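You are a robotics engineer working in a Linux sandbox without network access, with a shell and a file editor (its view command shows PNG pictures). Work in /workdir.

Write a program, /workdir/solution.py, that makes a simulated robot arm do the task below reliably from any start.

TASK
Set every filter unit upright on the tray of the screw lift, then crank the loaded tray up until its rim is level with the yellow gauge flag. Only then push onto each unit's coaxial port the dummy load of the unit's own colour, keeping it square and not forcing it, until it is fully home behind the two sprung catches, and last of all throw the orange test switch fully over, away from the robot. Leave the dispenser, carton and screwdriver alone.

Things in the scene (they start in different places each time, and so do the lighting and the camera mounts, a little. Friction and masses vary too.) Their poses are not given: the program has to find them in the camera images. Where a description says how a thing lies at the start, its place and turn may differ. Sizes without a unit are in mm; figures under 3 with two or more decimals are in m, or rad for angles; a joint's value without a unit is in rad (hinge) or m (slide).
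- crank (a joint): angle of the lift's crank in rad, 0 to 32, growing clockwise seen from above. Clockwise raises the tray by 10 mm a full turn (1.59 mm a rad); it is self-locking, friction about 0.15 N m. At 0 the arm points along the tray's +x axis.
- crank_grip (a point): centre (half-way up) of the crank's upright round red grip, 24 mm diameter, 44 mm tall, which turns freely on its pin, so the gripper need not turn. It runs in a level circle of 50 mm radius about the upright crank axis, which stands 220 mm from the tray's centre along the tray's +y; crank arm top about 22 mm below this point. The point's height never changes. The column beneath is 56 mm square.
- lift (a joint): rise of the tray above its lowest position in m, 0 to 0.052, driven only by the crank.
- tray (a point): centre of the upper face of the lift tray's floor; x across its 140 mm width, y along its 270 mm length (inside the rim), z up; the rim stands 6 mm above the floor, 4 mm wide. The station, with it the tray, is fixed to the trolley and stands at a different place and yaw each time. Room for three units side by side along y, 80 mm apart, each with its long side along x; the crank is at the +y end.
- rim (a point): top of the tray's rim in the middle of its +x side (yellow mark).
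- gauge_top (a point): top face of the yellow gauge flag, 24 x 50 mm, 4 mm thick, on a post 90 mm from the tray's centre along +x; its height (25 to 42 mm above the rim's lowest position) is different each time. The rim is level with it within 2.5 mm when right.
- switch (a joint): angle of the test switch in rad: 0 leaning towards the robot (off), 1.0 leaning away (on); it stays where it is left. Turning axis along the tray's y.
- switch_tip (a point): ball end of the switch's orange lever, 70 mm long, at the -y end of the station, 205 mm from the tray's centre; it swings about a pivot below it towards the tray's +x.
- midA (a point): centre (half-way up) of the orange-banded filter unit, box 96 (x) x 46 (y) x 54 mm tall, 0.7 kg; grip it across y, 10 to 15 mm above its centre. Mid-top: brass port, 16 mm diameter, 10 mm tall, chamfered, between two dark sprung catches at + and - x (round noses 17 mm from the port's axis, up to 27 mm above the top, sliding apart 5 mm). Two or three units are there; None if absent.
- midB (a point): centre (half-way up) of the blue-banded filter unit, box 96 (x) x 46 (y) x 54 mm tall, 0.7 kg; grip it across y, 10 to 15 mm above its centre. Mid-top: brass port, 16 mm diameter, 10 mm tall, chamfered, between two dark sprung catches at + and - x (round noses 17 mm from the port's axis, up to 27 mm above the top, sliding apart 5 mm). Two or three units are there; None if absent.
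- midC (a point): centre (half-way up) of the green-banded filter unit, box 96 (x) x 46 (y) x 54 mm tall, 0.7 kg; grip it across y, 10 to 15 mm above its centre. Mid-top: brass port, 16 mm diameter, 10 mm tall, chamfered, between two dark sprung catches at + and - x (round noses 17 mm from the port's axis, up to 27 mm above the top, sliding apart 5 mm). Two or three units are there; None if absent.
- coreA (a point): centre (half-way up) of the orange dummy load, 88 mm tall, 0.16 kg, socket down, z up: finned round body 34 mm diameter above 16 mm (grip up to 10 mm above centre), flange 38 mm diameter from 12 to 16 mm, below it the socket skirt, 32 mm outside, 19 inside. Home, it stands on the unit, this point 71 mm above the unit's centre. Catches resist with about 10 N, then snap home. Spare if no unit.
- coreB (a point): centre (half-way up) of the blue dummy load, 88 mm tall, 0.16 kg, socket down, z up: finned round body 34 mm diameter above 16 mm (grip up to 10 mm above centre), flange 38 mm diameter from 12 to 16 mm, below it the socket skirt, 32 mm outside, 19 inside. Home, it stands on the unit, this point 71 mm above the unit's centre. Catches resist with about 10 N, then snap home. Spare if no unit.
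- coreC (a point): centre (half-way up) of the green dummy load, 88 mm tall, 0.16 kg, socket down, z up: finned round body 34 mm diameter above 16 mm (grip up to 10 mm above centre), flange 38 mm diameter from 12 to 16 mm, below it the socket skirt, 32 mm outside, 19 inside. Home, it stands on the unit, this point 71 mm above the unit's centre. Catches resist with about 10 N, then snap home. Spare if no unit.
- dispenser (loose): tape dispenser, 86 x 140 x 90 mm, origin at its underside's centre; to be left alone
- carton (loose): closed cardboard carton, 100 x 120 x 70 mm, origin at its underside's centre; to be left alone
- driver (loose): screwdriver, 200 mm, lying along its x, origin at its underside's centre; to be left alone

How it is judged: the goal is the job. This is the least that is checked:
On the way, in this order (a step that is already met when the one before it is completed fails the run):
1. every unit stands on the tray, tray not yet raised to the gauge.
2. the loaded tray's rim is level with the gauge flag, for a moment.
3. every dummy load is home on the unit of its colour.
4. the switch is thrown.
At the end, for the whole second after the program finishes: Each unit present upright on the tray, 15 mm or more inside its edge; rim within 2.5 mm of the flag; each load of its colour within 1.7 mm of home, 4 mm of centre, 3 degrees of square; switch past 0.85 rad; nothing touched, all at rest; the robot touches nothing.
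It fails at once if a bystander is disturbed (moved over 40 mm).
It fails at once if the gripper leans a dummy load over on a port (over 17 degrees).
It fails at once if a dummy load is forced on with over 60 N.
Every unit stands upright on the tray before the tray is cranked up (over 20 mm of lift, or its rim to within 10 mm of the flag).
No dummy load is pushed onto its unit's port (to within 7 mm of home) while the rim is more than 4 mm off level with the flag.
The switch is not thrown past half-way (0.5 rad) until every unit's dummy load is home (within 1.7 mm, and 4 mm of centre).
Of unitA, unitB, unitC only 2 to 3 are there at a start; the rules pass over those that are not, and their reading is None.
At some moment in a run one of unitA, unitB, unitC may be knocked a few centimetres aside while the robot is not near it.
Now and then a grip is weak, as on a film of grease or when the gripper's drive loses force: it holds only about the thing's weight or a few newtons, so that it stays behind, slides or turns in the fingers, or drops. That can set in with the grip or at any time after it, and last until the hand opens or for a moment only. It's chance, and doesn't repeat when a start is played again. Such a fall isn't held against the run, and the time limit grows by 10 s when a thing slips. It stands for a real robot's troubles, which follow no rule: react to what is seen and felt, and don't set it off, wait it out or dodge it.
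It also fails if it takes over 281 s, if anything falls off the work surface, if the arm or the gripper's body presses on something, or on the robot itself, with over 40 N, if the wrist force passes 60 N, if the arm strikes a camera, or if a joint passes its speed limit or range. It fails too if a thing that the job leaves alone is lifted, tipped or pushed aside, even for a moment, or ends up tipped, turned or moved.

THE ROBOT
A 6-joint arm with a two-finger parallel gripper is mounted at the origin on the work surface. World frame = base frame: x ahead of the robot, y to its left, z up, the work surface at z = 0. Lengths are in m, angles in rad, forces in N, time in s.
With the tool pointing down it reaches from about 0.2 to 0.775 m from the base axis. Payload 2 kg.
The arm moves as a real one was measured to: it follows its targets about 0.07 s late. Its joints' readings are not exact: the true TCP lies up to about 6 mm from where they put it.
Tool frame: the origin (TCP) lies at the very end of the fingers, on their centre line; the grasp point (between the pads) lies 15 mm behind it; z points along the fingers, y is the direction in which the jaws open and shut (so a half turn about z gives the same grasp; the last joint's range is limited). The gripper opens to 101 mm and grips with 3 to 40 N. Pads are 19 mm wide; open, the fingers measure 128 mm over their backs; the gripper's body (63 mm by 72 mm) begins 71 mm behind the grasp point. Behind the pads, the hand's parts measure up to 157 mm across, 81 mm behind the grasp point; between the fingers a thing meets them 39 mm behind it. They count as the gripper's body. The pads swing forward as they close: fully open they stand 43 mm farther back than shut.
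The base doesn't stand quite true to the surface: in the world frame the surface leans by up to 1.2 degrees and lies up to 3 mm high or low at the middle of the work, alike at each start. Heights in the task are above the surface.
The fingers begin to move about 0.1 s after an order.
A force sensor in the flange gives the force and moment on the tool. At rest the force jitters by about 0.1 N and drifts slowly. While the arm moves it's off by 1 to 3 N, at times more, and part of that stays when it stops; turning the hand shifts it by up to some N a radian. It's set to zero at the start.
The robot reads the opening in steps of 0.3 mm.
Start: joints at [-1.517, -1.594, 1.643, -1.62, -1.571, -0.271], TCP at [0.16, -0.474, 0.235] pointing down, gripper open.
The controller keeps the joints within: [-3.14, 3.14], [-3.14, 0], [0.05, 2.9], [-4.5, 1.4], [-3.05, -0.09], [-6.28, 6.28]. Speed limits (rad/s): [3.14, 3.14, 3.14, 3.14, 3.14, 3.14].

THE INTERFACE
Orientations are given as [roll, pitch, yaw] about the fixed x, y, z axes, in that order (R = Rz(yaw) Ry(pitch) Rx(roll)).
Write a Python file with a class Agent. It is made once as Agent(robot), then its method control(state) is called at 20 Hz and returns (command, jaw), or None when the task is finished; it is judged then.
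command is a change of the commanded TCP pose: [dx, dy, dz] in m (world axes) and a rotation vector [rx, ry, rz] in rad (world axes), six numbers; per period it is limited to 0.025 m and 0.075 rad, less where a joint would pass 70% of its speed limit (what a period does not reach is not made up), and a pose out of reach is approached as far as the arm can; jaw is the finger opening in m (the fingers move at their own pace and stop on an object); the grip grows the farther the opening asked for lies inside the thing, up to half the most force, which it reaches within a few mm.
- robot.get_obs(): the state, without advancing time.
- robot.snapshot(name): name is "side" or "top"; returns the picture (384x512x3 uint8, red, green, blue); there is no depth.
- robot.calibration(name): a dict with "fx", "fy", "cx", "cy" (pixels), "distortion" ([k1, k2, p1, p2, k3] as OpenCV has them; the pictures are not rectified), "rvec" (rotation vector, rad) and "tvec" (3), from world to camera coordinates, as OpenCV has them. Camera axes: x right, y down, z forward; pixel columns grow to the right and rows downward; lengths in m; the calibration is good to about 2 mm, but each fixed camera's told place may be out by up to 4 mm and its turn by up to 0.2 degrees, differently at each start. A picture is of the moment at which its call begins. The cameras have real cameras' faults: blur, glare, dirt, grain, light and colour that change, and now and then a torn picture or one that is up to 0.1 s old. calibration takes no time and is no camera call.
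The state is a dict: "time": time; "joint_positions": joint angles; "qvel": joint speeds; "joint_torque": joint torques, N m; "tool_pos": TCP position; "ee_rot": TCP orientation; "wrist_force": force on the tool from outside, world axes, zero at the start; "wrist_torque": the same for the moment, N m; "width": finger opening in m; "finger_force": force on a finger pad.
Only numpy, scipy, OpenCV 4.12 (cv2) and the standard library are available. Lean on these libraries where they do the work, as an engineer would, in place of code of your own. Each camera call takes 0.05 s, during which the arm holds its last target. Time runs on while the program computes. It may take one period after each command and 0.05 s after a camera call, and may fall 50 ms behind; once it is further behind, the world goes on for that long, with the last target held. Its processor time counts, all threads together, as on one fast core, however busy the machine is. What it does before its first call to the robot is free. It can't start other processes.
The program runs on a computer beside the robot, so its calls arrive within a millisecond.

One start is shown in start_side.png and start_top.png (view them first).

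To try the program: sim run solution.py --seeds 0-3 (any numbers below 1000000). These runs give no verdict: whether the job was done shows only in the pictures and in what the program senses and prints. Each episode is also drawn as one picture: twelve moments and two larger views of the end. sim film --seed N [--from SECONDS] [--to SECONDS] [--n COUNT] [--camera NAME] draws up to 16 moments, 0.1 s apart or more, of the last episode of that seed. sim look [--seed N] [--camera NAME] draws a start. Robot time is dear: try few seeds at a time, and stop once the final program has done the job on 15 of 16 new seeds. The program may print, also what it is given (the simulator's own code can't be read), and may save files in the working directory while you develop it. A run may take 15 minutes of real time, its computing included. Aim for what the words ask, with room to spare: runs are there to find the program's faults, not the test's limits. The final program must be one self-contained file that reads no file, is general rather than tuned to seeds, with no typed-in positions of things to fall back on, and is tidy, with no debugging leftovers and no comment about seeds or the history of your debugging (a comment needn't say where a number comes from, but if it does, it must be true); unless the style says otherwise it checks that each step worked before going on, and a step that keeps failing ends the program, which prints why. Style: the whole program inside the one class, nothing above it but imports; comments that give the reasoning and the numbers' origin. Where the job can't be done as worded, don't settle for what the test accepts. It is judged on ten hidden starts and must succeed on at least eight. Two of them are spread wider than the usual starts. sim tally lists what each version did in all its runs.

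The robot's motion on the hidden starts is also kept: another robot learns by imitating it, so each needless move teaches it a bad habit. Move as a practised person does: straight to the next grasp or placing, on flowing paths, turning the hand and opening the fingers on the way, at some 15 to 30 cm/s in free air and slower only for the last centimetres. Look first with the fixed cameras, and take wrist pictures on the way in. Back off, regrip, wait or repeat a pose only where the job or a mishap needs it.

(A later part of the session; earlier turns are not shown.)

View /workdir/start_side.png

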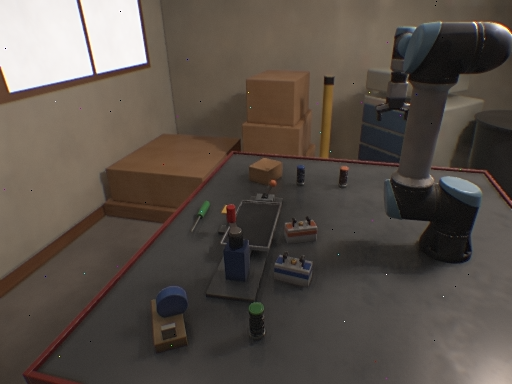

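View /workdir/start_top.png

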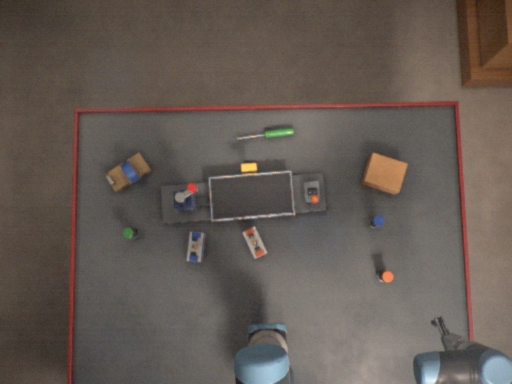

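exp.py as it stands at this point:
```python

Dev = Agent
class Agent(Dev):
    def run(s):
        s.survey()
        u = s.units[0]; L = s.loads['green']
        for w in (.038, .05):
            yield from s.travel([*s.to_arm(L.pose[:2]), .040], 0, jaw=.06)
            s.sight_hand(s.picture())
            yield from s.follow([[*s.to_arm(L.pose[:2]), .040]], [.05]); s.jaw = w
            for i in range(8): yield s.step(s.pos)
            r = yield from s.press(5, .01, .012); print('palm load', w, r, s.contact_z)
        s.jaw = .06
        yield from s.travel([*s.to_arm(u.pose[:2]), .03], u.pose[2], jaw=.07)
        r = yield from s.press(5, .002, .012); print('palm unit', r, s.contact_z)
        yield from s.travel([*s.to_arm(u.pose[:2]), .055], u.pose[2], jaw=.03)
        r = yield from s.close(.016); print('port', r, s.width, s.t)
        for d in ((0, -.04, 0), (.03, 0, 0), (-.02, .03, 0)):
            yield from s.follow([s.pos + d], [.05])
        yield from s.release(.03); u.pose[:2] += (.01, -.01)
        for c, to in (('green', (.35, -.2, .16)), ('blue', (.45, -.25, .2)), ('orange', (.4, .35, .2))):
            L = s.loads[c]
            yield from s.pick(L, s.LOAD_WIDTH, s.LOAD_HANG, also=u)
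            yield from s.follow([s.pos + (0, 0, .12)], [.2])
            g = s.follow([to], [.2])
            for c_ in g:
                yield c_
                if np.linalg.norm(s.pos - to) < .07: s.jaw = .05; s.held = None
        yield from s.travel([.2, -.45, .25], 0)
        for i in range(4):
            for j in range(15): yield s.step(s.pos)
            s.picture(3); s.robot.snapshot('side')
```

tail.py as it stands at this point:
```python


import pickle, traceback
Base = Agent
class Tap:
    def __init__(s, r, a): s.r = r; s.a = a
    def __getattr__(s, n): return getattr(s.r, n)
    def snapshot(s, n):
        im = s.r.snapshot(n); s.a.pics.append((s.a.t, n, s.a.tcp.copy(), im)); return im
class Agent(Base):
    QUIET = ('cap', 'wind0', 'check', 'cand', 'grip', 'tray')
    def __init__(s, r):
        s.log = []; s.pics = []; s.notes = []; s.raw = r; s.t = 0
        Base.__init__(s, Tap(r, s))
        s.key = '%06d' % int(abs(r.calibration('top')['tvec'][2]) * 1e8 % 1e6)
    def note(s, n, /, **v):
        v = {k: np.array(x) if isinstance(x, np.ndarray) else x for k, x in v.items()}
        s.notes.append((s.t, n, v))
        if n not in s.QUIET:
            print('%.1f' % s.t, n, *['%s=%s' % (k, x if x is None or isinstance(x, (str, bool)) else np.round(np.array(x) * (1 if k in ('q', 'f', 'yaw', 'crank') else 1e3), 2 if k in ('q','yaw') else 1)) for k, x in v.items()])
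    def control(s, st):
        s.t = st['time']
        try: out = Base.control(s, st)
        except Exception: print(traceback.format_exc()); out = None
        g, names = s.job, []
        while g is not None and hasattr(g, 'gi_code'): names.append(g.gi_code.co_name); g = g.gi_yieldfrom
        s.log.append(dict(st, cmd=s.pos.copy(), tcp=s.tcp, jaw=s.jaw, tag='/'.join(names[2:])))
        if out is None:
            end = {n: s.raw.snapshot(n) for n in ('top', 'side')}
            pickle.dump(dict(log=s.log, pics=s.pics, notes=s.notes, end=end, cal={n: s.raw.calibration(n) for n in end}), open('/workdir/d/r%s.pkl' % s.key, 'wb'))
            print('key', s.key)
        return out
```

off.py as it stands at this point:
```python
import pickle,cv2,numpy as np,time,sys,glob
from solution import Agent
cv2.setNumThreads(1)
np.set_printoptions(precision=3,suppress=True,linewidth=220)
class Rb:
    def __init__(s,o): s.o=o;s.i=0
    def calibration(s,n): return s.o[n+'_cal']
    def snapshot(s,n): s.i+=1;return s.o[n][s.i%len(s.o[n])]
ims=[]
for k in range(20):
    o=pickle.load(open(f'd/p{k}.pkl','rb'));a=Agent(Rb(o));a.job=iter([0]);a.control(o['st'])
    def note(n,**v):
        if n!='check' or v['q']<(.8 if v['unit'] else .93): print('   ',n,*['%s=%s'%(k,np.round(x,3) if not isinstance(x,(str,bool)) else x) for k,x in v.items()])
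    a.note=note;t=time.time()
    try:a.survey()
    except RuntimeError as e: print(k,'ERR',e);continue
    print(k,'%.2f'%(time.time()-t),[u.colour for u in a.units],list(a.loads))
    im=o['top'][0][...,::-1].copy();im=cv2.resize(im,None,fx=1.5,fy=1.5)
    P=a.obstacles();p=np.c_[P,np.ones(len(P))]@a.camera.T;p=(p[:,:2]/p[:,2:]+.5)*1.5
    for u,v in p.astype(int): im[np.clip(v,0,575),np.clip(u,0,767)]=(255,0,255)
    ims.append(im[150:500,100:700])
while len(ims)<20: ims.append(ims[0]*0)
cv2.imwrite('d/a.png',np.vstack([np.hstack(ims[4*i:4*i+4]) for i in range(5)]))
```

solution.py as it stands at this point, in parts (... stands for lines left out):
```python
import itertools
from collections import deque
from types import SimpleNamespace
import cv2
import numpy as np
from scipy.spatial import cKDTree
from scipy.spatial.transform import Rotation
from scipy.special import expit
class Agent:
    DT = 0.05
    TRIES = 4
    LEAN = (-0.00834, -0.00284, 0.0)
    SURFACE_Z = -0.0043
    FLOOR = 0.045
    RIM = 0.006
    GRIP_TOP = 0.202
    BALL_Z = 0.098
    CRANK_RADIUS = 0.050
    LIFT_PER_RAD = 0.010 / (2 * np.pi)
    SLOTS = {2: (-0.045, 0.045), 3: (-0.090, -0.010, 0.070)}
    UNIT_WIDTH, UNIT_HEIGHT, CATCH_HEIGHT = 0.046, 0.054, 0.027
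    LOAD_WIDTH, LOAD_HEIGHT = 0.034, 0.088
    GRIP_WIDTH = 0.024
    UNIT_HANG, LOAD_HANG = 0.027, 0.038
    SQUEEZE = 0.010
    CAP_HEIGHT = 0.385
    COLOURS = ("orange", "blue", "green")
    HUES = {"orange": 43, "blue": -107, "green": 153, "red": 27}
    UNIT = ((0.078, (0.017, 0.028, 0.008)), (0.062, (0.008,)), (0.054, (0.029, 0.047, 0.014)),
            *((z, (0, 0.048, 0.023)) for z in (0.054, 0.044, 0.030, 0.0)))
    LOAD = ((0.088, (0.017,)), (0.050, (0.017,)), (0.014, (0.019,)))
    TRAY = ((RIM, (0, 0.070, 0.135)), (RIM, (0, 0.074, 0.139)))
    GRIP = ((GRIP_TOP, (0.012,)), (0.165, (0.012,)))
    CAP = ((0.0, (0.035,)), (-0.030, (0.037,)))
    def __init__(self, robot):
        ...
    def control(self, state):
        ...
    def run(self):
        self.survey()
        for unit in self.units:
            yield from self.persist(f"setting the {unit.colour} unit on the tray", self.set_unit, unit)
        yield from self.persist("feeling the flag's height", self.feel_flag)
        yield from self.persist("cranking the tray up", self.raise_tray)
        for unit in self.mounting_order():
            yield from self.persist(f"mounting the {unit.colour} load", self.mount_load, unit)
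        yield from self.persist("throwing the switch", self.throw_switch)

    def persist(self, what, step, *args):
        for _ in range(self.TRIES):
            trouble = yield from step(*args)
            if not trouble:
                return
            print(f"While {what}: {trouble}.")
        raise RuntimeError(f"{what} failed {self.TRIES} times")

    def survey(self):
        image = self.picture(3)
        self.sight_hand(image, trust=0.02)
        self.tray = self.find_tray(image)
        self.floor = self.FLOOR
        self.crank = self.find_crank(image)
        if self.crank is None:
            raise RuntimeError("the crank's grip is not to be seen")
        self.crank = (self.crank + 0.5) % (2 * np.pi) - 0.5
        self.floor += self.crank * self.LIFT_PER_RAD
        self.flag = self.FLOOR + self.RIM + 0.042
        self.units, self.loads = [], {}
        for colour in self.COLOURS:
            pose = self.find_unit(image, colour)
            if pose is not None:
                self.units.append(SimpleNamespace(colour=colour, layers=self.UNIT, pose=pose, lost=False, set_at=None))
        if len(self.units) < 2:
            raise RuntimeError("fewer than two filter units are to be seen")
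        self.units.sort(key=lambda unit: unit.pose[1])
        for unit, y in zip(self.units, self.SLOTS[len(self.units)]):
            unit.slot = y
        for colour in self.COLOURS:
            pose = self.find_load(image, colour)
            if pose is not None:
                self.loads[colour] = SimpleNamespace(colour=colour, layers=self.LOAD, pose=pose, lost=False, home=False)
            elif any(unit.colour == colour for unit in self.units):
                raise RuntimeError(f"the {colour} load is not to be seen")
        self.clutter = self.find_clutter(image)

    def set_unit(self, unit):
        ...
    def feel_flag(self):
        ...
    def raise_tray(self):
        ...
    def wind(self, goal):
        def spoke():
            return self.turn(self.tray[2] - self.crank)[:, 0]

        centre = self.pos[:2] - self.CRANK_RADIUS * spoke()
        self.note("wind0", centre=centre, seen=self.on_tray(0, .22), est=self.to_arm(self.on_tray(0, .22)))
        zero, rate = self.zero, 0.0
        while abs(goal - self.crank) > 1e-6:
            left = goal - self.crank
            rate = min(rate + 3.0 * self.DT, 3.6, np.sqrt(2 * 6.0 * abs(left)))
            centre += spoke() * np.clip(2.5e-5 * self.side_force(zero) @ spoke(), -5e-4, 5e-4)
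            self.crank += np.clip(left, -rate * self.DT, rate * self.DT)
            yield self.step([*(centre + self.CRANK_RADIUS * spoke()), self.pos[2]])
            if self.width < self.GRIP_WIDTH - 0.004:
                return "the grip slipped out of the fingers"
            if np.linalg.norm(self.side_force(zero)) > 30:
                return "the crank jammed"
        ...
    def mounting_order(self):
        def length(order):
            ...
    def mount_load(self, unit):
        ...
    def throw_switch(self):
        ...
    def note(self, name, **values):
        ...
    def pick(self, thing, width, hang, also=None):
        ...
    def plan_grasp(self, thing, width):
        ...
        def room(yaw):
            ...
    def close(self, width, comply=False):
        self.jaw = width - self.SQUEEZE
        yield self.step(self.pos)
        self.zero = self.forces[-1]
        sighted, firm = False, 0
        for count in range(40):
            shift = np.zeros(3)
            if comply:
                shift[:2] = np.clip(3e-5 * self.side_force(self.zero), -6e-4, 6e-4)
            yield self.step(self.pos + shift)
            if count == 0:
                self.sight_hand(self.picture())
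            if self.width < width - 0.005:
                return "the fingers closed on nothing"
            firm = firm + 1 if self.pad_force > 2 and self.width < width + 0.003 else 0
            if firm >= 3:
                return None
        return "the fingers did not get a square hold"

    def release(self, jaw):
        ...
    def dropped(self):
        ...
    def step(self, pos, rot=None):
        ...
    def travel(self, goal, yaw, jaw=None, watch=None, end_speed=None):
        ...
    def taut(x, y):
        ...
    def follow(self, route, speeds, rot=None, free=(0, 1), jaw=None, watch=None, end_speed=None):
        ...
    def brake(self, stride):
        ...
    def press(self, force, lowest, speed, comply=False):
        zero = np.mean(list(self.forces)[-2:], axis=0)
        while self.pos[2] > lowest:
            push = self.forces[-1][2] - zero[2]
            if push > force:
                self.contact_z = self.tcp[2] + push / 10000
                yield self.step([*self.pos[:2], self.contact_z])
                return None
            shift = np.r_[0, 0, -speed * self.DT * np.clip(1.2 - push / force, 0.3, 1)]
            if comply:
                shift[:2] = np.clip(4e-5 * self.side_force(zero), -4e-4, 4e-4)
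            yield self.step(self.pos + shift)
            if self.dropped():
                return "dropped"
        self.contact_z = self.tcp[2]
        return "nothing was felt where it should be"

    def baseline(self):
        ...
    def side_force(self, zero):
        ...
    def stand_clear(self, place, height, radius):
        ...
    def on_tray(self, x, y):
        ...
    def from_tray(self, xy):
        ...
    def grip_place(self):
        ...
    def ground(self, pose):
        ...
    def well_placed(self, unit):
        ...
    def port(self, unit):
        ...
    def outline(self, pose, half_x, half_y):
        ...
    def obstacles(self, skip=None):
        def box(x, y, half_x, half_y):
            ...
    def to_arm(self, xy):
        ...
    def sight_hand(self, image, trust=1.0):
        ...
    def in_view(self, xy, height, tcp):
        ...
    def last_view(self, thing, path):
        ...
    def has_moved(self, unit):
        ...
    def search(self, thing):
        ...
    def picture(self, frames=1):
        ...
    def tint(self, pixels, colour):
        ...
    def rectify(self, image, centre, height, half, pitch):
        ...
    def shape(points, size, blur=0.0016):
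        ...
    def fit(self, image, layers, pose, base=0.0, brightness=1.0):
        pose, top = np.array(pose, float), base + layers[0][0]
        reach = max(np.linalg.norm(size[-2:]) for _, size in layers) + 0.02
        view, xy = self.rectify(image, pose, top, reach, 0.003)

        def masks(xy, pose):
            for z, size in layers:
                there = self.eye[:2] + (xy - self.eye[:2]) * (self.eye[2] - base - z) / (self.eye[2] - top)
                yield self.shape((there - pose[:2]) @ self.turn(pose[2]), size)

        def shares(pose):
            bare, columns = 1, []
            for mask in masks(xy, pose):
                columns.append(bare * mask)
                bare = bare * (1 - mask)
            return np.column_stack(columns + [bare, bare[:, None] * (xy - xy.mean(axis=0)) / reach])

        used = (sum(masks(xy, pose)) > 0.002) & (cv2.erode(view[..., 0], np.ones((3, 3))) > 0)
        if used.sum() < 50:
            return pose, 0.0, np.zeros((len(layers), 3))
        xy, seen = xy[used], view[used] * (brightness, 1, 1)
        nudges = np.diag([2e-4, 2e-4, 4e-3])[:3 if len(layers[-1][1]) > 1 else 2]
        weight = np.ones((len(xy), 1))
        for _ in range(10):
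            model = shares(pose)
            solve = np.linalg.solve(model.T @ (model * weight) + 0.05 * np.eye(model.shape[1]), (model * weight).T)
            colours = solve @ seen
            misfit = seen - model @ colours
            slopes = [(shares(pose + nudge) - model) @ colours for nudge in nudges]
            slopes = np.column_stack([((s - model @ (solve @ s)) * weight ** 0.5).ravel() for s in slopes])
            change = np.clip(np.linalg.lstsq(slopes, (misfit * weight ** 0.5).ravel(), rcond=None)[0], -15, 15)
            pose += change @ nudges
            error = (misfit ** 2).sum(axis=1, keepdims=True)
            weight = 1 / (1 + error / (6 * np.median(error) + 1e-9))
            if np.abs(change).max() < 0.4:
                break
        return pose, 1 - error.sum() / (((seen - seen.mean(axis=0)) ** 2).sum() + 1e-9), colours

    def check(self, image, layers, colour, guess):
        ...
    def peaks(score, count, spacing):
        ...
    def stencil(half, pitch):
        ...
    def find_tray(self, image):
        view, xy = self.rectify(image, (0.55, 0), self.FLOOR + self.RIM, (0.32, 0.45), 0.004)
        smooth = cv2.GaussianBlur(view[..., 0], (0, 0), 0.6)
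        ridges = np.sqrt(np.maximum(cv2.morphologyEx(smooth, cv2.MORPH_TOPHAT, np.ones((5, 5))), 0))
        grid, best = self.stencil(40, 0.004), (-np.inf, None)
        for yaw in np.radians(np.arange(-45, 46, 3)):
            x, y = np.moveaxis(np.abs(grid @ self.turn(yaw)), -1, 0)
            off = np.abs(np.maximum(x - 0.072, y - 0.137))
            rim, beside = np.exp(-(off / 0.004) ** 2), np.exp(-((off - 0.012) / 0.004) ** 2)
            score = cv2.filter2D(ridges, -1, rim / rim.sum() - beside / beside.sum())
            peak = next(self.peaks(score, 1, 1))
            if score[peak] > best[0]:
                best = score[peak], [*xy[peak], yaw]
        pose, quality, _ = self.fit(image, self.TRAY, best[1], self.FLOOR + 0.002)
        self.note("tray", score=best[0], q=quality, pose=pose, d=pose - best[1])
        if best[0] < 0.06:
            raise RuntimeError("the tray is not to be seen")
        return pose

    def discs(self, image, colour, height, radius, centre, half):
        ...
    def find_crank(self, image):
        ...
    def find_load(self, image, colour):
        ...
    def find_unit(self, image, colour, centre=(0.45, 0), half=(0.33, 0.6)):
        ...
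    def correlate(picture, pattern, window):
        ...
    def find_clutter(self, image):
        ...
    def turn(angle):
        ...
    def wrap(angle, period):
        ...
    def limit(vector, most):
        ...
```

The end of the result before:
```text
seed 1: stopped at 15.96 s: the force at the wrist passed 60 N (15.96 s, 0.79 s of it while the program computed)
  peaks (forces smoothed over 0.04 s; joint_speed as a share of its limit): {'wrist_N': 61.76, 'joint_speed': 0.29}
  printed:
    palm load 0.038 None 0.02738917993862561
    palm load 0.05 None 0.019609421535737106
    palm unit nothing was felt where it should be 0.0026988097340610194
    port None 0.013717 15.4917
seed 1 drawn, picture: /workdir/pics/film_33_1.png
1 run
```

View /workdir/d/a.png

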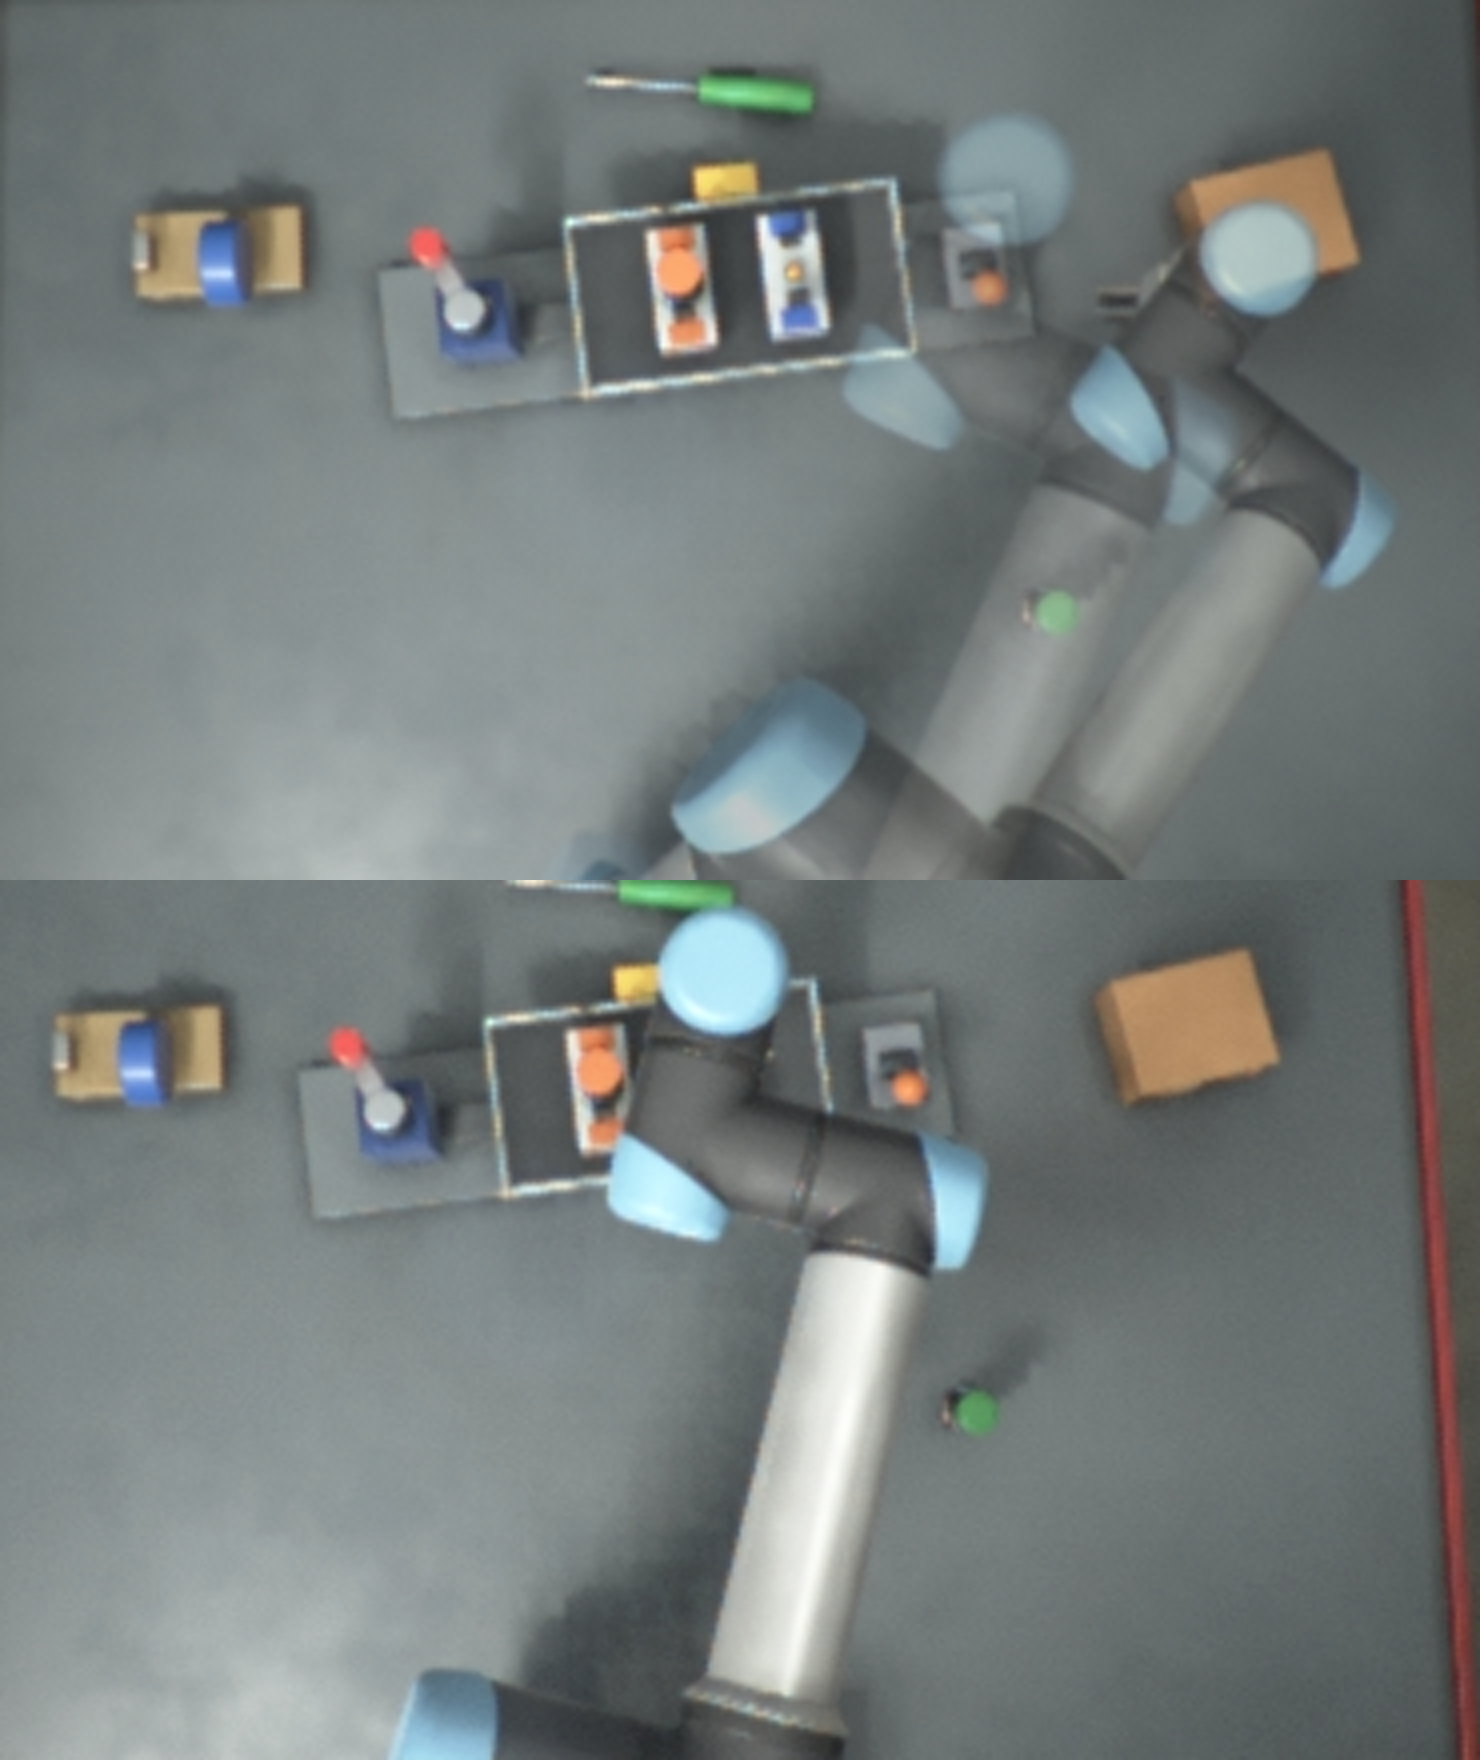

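```bash
cd /workdir; python3 - <<'E'
s=open('exp.py').read()
a=s.index("        for w in (.038");b=s.index("        for c, to in")
s=s[:a]+s[b:]
s=s.replace("for c, to in (('green', (.35, -.2, .16)), ('blue', (.45, -.25, .2)), ('orange', (.4, .35, .2))):","for c, to in [(c, np.r_[s.loads[c].pose[:2] + (-.09, -.07 * np.sign(s.loads[c].pose[1])), .2]) for c in s.loads]:")
s=s.replace("range(4)","range(3)")
open('exp.py','w').write(s)
E
cat solution.py tail.py exp.py > dev.py; sim run dev.py --seeds 1,6 | grep -v -e look -e pick; python3 - <<'E'
import pickle,cv2,numpy as np,shutil
r=[]
for i,k in enumerate(('876562','857367')):
    shutil.copy(f'/workdir/d/r{k}.pkl',f'/workdir/d/fallen{i}.pkl')
    P=pickle.load(open(f'/workdir/d/r{k}.pkl','rb'))['pics']
    for j in (-12,-4): r.append(cv2.resize(np.mean([p[3] for p in P[j:j+3]],0).astype(np.uint8)[150:330,80:450,::-1],None,fx=2.7,fy=2.7,interpolation=cv2.INTER_CUBIC))
cv2.imwrite('/workdir/d/a.png',np.vstack([np.hstack(r[:2]),np.hstack(r[2:])]))
E
```

View /workdir/d/a.png

```text
seed 1: ran (23.41 s, 0.76 s of it while the program computed)
  peaks (forces smoothed over 0.04 s; joint_speed as a share of its limit): {'wrist_N': 4.5, 'joint_speed': 0.3}
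  printed:
    Done.
    key 876562
seed 6: ran (24.75 s, 0.85 s of it while the program computed)
  peaks (forces smoothed over 0.04 s; joint_speed as a share of its limit): {'wrist_N': 3.72, 'joint_speed': 0.36}
  printed:
    Done.
    key 857367
seed 1 drawn, picture: /workdir/pics/film_35_1.png
seed 6 drawn, picture: /workdir/pics/film_35_6.png
2 run
```

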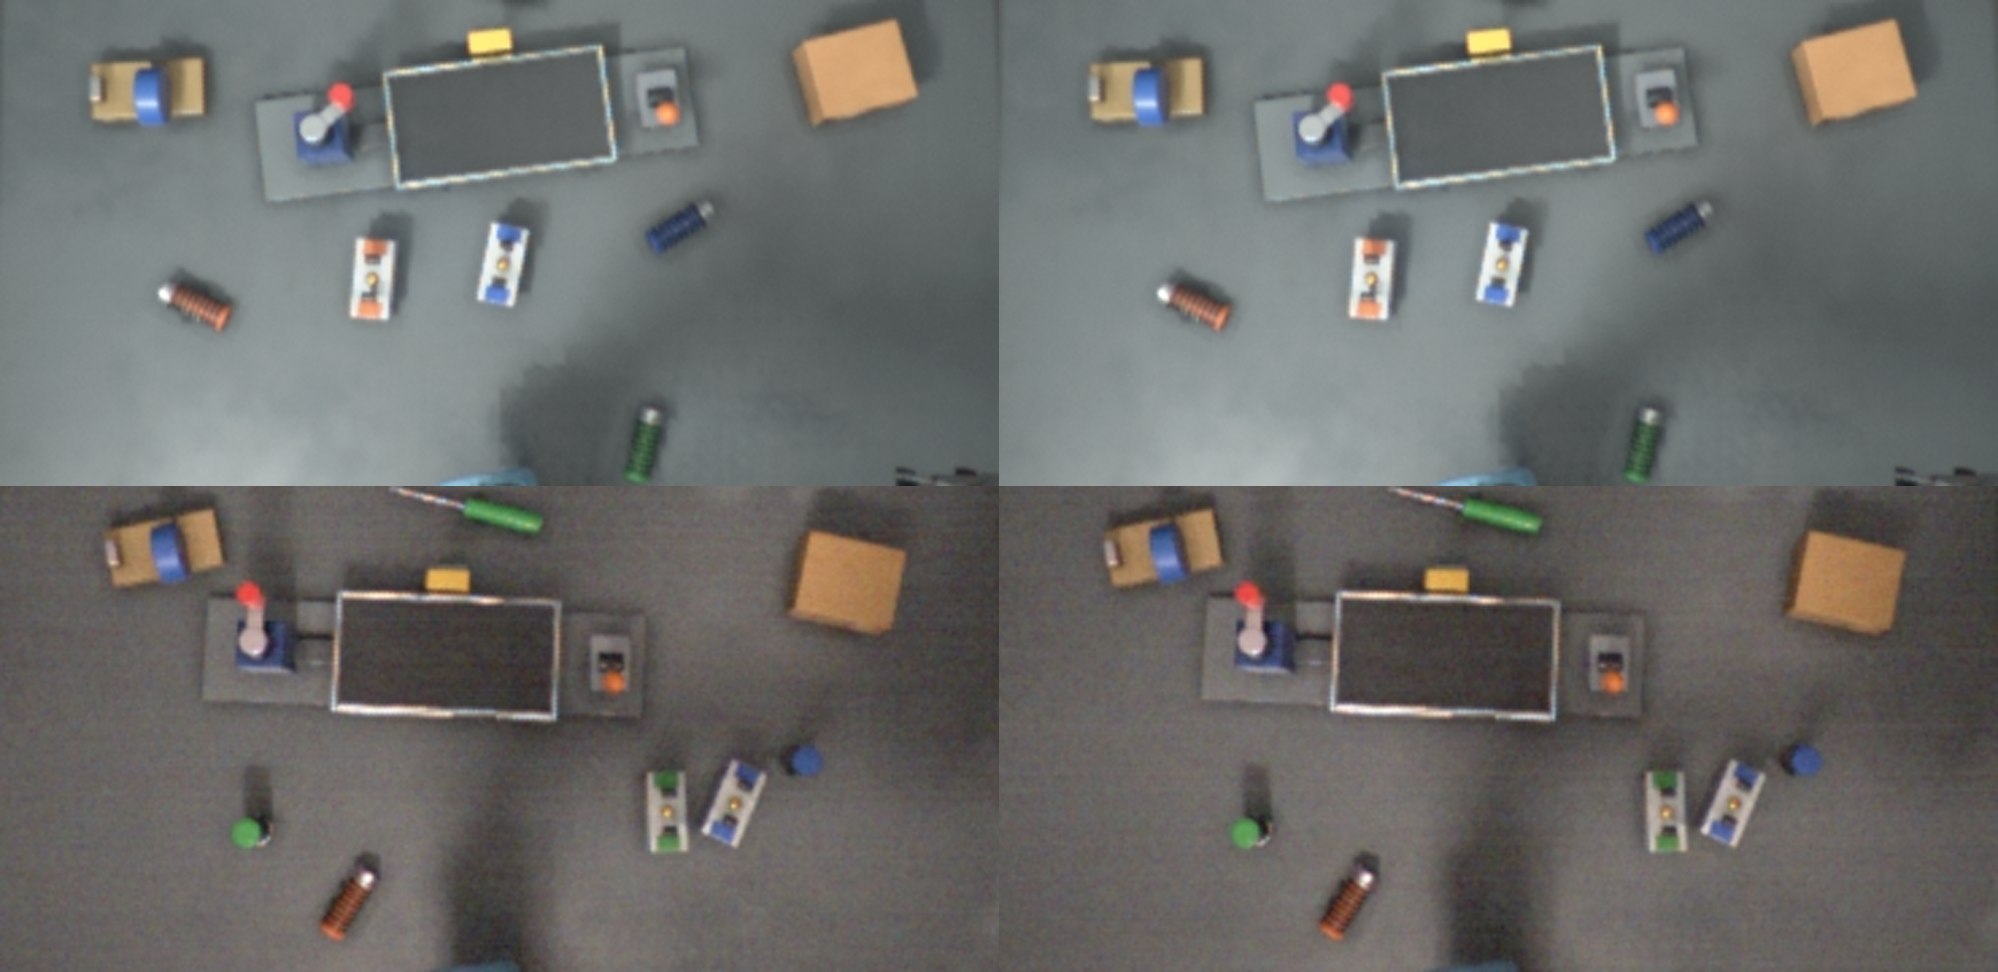

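```bash
cd /workdir; cat > v.py <<'E'
import pickle,cv2,numpy as np,types,inspect,textwrap
import solution
from solution import Agent
src=textwrap.dedent(inspect.getsource(Agent.fit)).replace("(sum(masks(xy, pose)) > 0.002)","(sum(masks(xy, pose)) > 0.002 if self.m is None else self.shape((xy-pose[:2])@self.turn(pose[2]),(0,.048+self.m,.023+self.m),1e-4)>.5)")
ns=dict(vars(solution));exec(src,ns);Agent.fit=ns['fit']
class Rb:
    def calibration(s,n): return s.cal[n]
    def snapshot(s,n): return s.im
R={m:[] for m in (None,.004,0.001,-.002)}
np.set_printoptions(precision=2,suppress=True,linewidth=200)
for k in ('844910','248562','571571','171528','525806','163826'):
    o=pickle.load(open(f'd/r{k}.pkl','rb'));r=Rb();r.cal=o['cal'];a=Agent(r);N=o['notes']
    tray=[v['pose'] for t,n,v in N if n=='tray'][0];floor=[v['flag'] for t,n,v in N if n=='flag'][0]-.006
    caps=[(t,v) for t,n,v in N if n=='cap'];off=np.mean([v['offset'] for t,v in caps if np.linalg.norm(v['tcp'][:2]-tray[:2])<.12],0)
    sets=[[v['tcp'][:2] for t2,v in caps if t2<=t][-1] for t,n,v in N if n=='set']
    for t,n,v in N:
        if n=='check' and t>25 and v['unit'] and v['q']>.5:
            r.im=[p[3] for p in o['pics'] if p[0]==t][0];im=a.picture()
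            s=min(sets,key=lambda s:np.linalg.norm(s+off-v['pose'][:2]));row=[]
            for m in R:
                a.m=m;L=a.UNIT if m is None or m>.002 else a.UNIT[:4]
                p,q,c=a.fit(im,L,v['pose']+(.002,-.002,.03),floor);p,q,c=a.fit(im,L,p,floor)
                d=np.r_[(p[:2]-off-s)@a.turn(tray[2])*1e3,np.degrees(p[2]-tray[2]),q];row.append(d)
                if np.linalg.norm(d[:2])<5:R[m].append(d)
            if np.linalg.norm(d[:2])>5 or k=='844910':print(k,t,*row)
for m in R: print(m,np.mean(R[m],0),np.std(R[m],0),np.min(R[m],0)[3])
E
OMP_NUM_THREADS=1 python3 v.py
```

```text
844910 31.7833 [-0.45  0.2  -1.25  0.83] [ 0.06 -0.19 -0.96  0.75] [ 0.6  -0.44 -0.7   0.75] [ 0.83 -0.5  -0.43  0.78]
844910 31.7833 [-0.46  0.19 -1.24  0.83] [ 0.06 -0.19 -0.96  0.75] [ 0.54 -0.54 -0.67  0.75] [ 0.83 -0.5  -0.43  0.78]
844910 33.7333 [-0.54  0.48 -1.25  0.82] [-0.01 -0.1  -0.44  0.73] [ 0.78 -0.7  -0.04  0.73] [ 1.04 -1.23  0.09  0.75]
844910 33.7333 [-0.54  0.48 -1.25  0.82] [-0.02 -0.1  -0.45  0.73] [ 0.78 -0.7  -0.03  0.73] [ 1.05 -1.24  0.08  0.75]
844910 38.6833 [ 0.49 -0.33 -0.36  0.87] [ 0.47 -0.58 -0.51  0.83] [ 0.75 -1.07 -0.57  0.82] [ 0.85 -1.52 -0.03  0.82]
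844910 39.8833 [ 0.51 -0.32 -0.35  0.87] [ 0.5  -0.57 -0.52  0.83] [ 0.78 -1.08 -0.56  0.82] [ 0.88 -1.55 -0.03  0.81]
844910 45.5333 [ 0.56 -1.04 -0.61  0.88] [ 0.51 -1.04 -0.49  0.84] [ 0.95 -1.43 -0.53  0.82] [ 1.13 -1.71  0.1   0.83]
844910 47.7333 [ 0.54 -1.02 -0.73  0.87] [ 0.46 -1.04 -0.56  0.81] [ 0.91 -1.53 -0.47  0.79] [ 1.17 -1.83  0.37  0.79]
571571 34.7333 [-14.19 -10.77  -1.02   0.59] [-19.69  -9.7    3.97   0.63] [-26.69  -8.8    3.04   0.73] [-25.95  -5.2   -5.64   0.64]
571571 34.7333 [-14.43  39.88  -5.24   0.86] [-14.5   39.85  -5.08   0.79] [-14.67  39.03  -5.06   0.78] [-14.75  38.73  -4.83   0.78]
571571 36.2333 [-14.41  39.89  -5.24   0.86] [-14.48  39.86  -5.08   0.79] [-14.64  39.03  -5.06   0.78] [-14.72  38.73  -4.82   0.78]
571571 38.6333 [-14.16  40.02  -5.23   0.84] [-14.4   39.9   -5.05   0.76] [-14.61  39.03  -5.1    0.74] [-14.68  38.67  -4.72   0.74]
571571 43.6333 [  0.04  23.1  -12.17   0.8 ] [ -0.11  23.04 -12.     0.83] [ -0.35  22.53 -12.01   0.82] [ -0.53  22.06 -11.88   0.83]
571571 45.1333 [  0.06  23.09 -12.17   0.8 ] [ -0.07  23.04 -12.     0.83] [ -0.26  22.54 -12.04   0.82] [ -0.48  22.08 -11.88   0.83]
571571 47.5833 [  0.15  23.14 -12.26   0.79] [ -0.01  23.12 -12.11   0.8 ] [ -0.3   22.42 -12.     0.8 ] [ -0.47  21.96 -11.79   0.81]
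163826 45.1833 [-10.4  -12.3   -7.85   0.81] [-10.53 -12.14  -7.71   0.77] [-10.71 -11.62  -7.92   0.74] [-11.   -11.56  -8.04   0.74]
163826 46.6833 [-10.41 -12.3   -7.82   0.81] [-10.59 -12.13  -7.7    0.77] [-10.78 -11.61  -7.94   0.74] [-11.07 -11.55  -8.05   0.75]
163826 48.5833 [-10.27 -12.39  -7.85   0.82] [-10.49 -12.16  -7.67   0.77] [-10.72 -11.62  -7.86   0.74] [-10.96 -11.65  -7.95   0.75]
None [ 0.87 -0.73 -0.58  0.86] [1.13 0.7  0.48 0.05] 0.7358887562506966
0.004 [ 0.87 -0.9  -0.48  0.8 ] [0.98 0.61 0.4  0.05] 0.7271658800365572
0.001 [ 1.03 -1.34 -0.4   0.78] [0.89 0.74 0.45 0.05] 0.6796642009444513
-0.002 [ 1.09 -1.65 -0.27  0.79] [0.9  0.87 0.61 0.05] 0.6921978663028732
```

```bash
cd /workdir; cp solution.py old1.py; cat > solution.py <<'E'
import itertools
from collections import deque
from types import SimpleNamespace

import cv2
import numpy as np
from scipy.spatial import cKDTree
from scipy.spatial.transform import Rotation
from scipy.special import expit


class Agent:
    """Loads the lift, cranks it level with the flag, mounts the dummy loads and throws the switch.

    The job is one generator that yields a command per period. Each step returns None, or a few
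    words on what went wrong, and is then tried again. The top camera gives places; heights, the
    crank's axis and the end of each push are felt. All lengths are in the bench frame: the world
    frame tilted so that z is the height above the work surface. A pose is (x, y, yaw).
    """

    DT = 0.05
    TRIES = 4

    # The work surface in the world frame, alike at each start: a plane fitted to six fingertip
    # touches spread over the bench (it misses none by more than 0.5 mm).
    LEAN = (-0.00834, -0.00284, 0.0)
    SURFACE_Z = -0.0043

    # Heights of the station's parts, measured by touch; FLOOR is the tray's with the crank at 0.
    FLOOR, GRIP_TOP, HUB_TOP, BALL_TOP = 0.045, 0.202, 0.158, 0.111

    # From the task's description; places on the station are in the tray's frame.
    RIM, TRAY_HALF, EDGE_MARGIN = 0.006, (0.070, 0.135), 0.015
    FLAG_X, FLAG_RISE = 0.090, (0.025, 0.042)
    CRANK_Y, CRANK_RADIUS, GRIP_WIDTH, LIFT_PER_RAD = 0.220, 0.050, 0.024, 0.010 / (2 * np.pi)
    SWITCH_Y = -0.205
    UNIT_HALF, UNIT_WIDTH, UNIT_HEIGHT, CATCH_HEIGHT = (0.048, 0.023), 0.046, 0.054, 0.027
    LOAD_WIDTH, LOAD_HEIGHT = 0.034, 0.088
    FINGER, PAD_HALF = 0.0135, 0.0095

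    # Places along the tray in the order of filling. The forearm hides the tray on the -y side of
    # the hand, so filling from +y keeps the units already set in view. Three units are shifted
    # 10 mm from the crank, whose grip can swing to within 158 mm of the tray's centre.
    SLOTS = {2: (0.045, -0.045), 3: (0.070, -0.010, -0.090)}

    # Height of the TCP above the underside of the thing gripped. The pads' middle is 15 mm above
    # the TCP and swings up by another 6.5 mm at a unit's width and 3.7 mm at a load's (measured
    # by touch), so these grip 12.5 mm and 9.7 mm above the centres, as the task advises.
    UNIT_HANG, LOAD_HANG = 0.018, 0.035

    # The arm gives 7 to 30 N/mm on contact and reacts 0.1 s late, which makes about 1 N for each
    # mm/s: where a contact may come unexpectedly, CREEP keeps it well under the 60 N allowed.
    STIFFNESS, CREEP = 12000.0, 0.035

    # Hues in the plane of picture()'s two colour channels, in degrees, measured in pictures.
    HUES = {"orange": 43, "blue": -107, "green": 153, "red": 27}

    # Things as the top camera sees them: flat layers (height, shape()'s size), the highest first.
    # A unit has catches, port, coloured patches (sized from pictures), top and three side layers.
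    UNIT = ((0.078, (0.017, 0.028, 0.008)), (0.062, (0.008,)), (0.054, (0.029, 0.047, 0.014)),
            *((z, (0, 0.048, 0.023)) for z in (0.054, 0.044, 0.030, 0.0)))
    LOADED_UNIT = ((0.142, (0.017,)), (0.115, (0.017,)), (0.085, (0.017,))) + UNIT
    LOAD = ((0.088, (0.017,)), (0.050, (0.017,)), (0.014, (0.019,)))
    FALLEN_LOAD = ((0.025, (0, 0.036, 0.011)), (0.017, (0, 0.036, 0.017)))
    TRAY = ((0.006, (0, 0.070, 0.135)), (0.006, (0, 0.074, 0.139)))
    GRIP = ((0.202, (0.012,)), (0.165, (0.012,)))
    # The round blue cap on the wrist, from the TCP up; sized from pictures of the arm.
    WRIST_CAP = ((0.385, (0.035,)), (0.355, (0.037,)))

    def __init__(self, robot):
        self.robot = robot
        self.lean = Rotation.from_rotvec(self.LEAN)
        self.origin = np.array([0, 0, self.SURFACE_Z])
        # The top camera's distortion is about 0.1 pixel over the bench, so a pinhole will do.
        cal = robot.calibration("top")
        lens = np.array([[cal["fx"], 0, cal["cx"]], [0, cal["fy"], cal["cy"]], [0, 0, 1]])
        rot = Rotation.from_rotvec(cal["rvec"])
        self.camera = lens @ np.c_[(rot * self.lean).as_matrix(), rot.apply(self.origin) + cal["tvec"]]
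        self.eye = -np.linalg.solve(self.camera[:, :3], self.camera[:, 3])
        self.forces = deque(maxlen=6)
        self.sightings, self.units, self.loads = [], [], {}
        self.pos = self.rot = self.jaw = None  # as commanded
        self.held = None
        self.pushes_left = 6  # one knock takes at most an x and a y push for each unit
        self.job = self.run()

    def control(self, state):
        self.tcp = self.lean.inv().apply(state["tool_pos"] - self.origin)
        self.tcp_rot = self.lean.inv() * Rotation.from_euler("xyz", state["ee_rot"])
        self.width, self.pad_force = state["width"], state["finger_force"]
        self.forces.append(np.r_[state["wrist_force"], state["wrist_torque"]])
        if self.pos is None:
            self.pos, self.rot, self.jaw = self.tcp, self.tcp_rot, self.width
        for unit in self.units:  # time since last seen in which it could have been knocked
            unit.unwatched += self.DT * (np.linalg.norm(unit.pose[:2] - self.tcp[:2]) > 0.15)
        try:
            return next(self.job), self.jaw
        except StopIteration:
            print("Finished.")
        except RuntimeError as why:
            print(f"Stopped: {why}.")
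        return None

    # ---------------------------------------------------------------- the job

    def run(self):
        self.survey()
        for slot in self.SLOTS[len(self.units)]:
            # From -y to +y, the way the arm comes in.
            unit = min((unit for unit in self.units if unit.slot is None), key=lambda unit: unit.pose[1])
            unit.slot = slot
            yield from self.persist(f"setting the {unit.colour} unit on the tray", self.set_unit, unit)
        yield from self.persist("feeling the flag's height", self.feel_flag)
        yield from self.persist("cranking the tray up", self.raise_tray)
        for unit in self.mounting_order():
            yield from self.persist(f"mounting the {unit.colour} load", self.mount_load, unit)
        yield from self.persist("throwing the switch", self.throw_switch)
        self.look(self.units)
        yield from self.tidy()
        for unit in self.units:
            margin = np.min(self.TRAY_HALF - np.abs(self.from_tray(self.outline(unit.pose, *self.UNIT_HALF))))
            if margin < self.EDGE_MARGIN:
                raise RuntimeError(f"the {unit.colour} unit could be got only {margin * 1e3:.0f} mm inside the rim")

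    def persist(self, what, step, *args):
        for _ in range(self.TRIES):
            yield from self.tidy()
            trouble = yield from step(*args)
            if not trouble:
                return
            print(f"While {what}: {trouble}.")
        raise RuntimeError(f"{what} failed {self.TRIES} times")

    def survey(self):
        image = self.picture(3)
        self.sight_hand(image, trust=0.02)  # in the picture's corner, so only a first estimate
        self.tray = self.find_tray(image)
        angle = self.find_crank(image)
        if angle is None:
            raise RuntimeError("the crank's grip is not to be seen")
        self.crank = (angle + 0.5) % (2 * np.pi) - 0.5  # in its first turn; 0 may read just below 0
        self.flag = self.FLOOR + self.RIM + self.FLAG_RISE[1]  # the most it can be, until felt
        for colour in ("orange", "blue", "green"):
            unit = SimpleNamespace(name=f"{colour} unit", colour=colour, layers=self.UNIT, lost=False,
                                   slot=None, placed=False, set_at=None, unwatched=0.0)
            unit.pose = self.find(image, unit)
            if unit.pose is not None:
                self.units.append(unit)
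        if len(self.units) < 2:
            raise RuntimeError("fewer than two filter units are to be seen")
        for unit in self.units:  # a spare load is merely part of the clutter
            load = SimpleNamespace(name=f"{unit.colour} load", colour=unit.colour, layers=self.LOAD, lost=False)
            load.pose = self.find(image, load)
            if load.pose is None:
                raise RuntimeError(f"the {load.name} is not to be seen")
            self.loads[unit.colour] = load
        self.clutter = self.find_clutter(image)

    def set_unit(self, unit):
        trouble = yield from self.pick(unit, self.UNIT_WIDTH, self.UNIT_HANG)
        if trouble:
            return trouble
        slot = np.r_[self.on_tray(0, unit.slot), self.tray[2]]
        for _ in range(self.TRIES):
            yield from self.search_lost()
            if self.room(slot, unit, self.UNIT_WIDTH, self.floor + self.UNIT_HANG) < self.FINGER + 0.009:
                yield from self.set_down(unit.pose)
                return "a knocked unit is in its place"
            trouble = yield from self.set_down(slot, watch=self.near(slot))
            if trouble != "moved":
                break
        unit.placed = not trouble
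        return trouble

    def feel_flag(self):
        """Touches the flag: the side camera's view of it is coarse and often barred by the crank."""
        for unit in self.units:  # one that landed oddly is looked at before the tray rises
            unit.lost |= np.isinf(unit.unwatched)
        yield from self.tidy()
        lowest, highest = np.add(self.FLAG_RISE, self.FLOOR + self.RIM)
        spot = self.to_arm(self.on_tray(self.FLAG_X - 0.003, 0))
        yield from self.travel([*spot, highest + 0.004], self.hand(self.tray[2]), jaw=0.0, end_speed=0.025)
        trouble = yield from self.press(3.0, lowest - 0.005, 0.025)
        if trouble or self.contact_z > highest + 0.003:
            return trouble or "something was felt above it"
        self.flag = self.contact_z
        return None

    def raise_tray(self):
        # The fingertips stay 9 mm or more above the crank's arm and hub.
        goal = [*self.to_arm(self.grip_place()), self.HUB_TOP + 0.009]
        trouble = yield from self.travel(goal, self.hand(self.tray[2]), jaw=0.052)
        if not trouble:
            trouble = yield from self.close(self.GRIP_WIDTH, comply=True)
        if not trouble:
            trouble = yield from self.wind((self.flag - self.RIM - self.FLOOR) / self.LIFT_PER_RAD)
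        yield from self.release(0.046)
        if trouble:  # the count gives the whole turns, the picture the rest
            yield from self.stand_clear(self.on_tray(0, self.CRANK_Y), self.HUB_TOP, 0.07)
            seen = self.find_crank(self.picture(3))
            if seen is not None:
                self.crank += self.wrap(seen - self.crank, 2 * np.pi)
        return trouble

    def wind(self, goal):
        """Turns the crank to an angle. Force along the crank's arm means that the circle is off
        centre, so the centre gives way to it. While the grip stays between the 19 mm pads, the
        angle is right to 0.2 rad, which is 0.3 mm of lift."""
        centre = self.pos[:2] - self.CRANK_RADIUS * self.heading(self.tray[2] - self.crank)
        rate = 0.0
        while abs(goal - self.crank) > 1e-6:
            left = goal - self.crank
            rate = min(rate + 3.0 * self.DT, 3.6, np.sqrt(12.0 * abs(left)))  # 3.6 rad/s is 18 cm/s
            spoke = (self.tcp[:2] - centre) / np.linalg.norm(self.tcp[:2] - centre)
            centre += spoke * np.clip(3e-5 * self.side_force() @ spoke, -5e-4, 5e-4)
            self.crank += np.clip(left, -rate * self.DT, rate * self.DT)
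            yield self.step([*(centre + self.CRANK_RADIUS * self.heading(self.tray[2] - self.crank)), self.pos[2]])
            if self.width < self.GRIP_WIDTH - 0.004:
                return "the grip slipped out of the fingers"
            if np.linalg.norm(self.side_force()) > 28:  # turning takes under 10 N
                return "the crank jammed"
        return None

    def mounting_order(self):
        def length(order):
            stops = [self.tcp[:2]]
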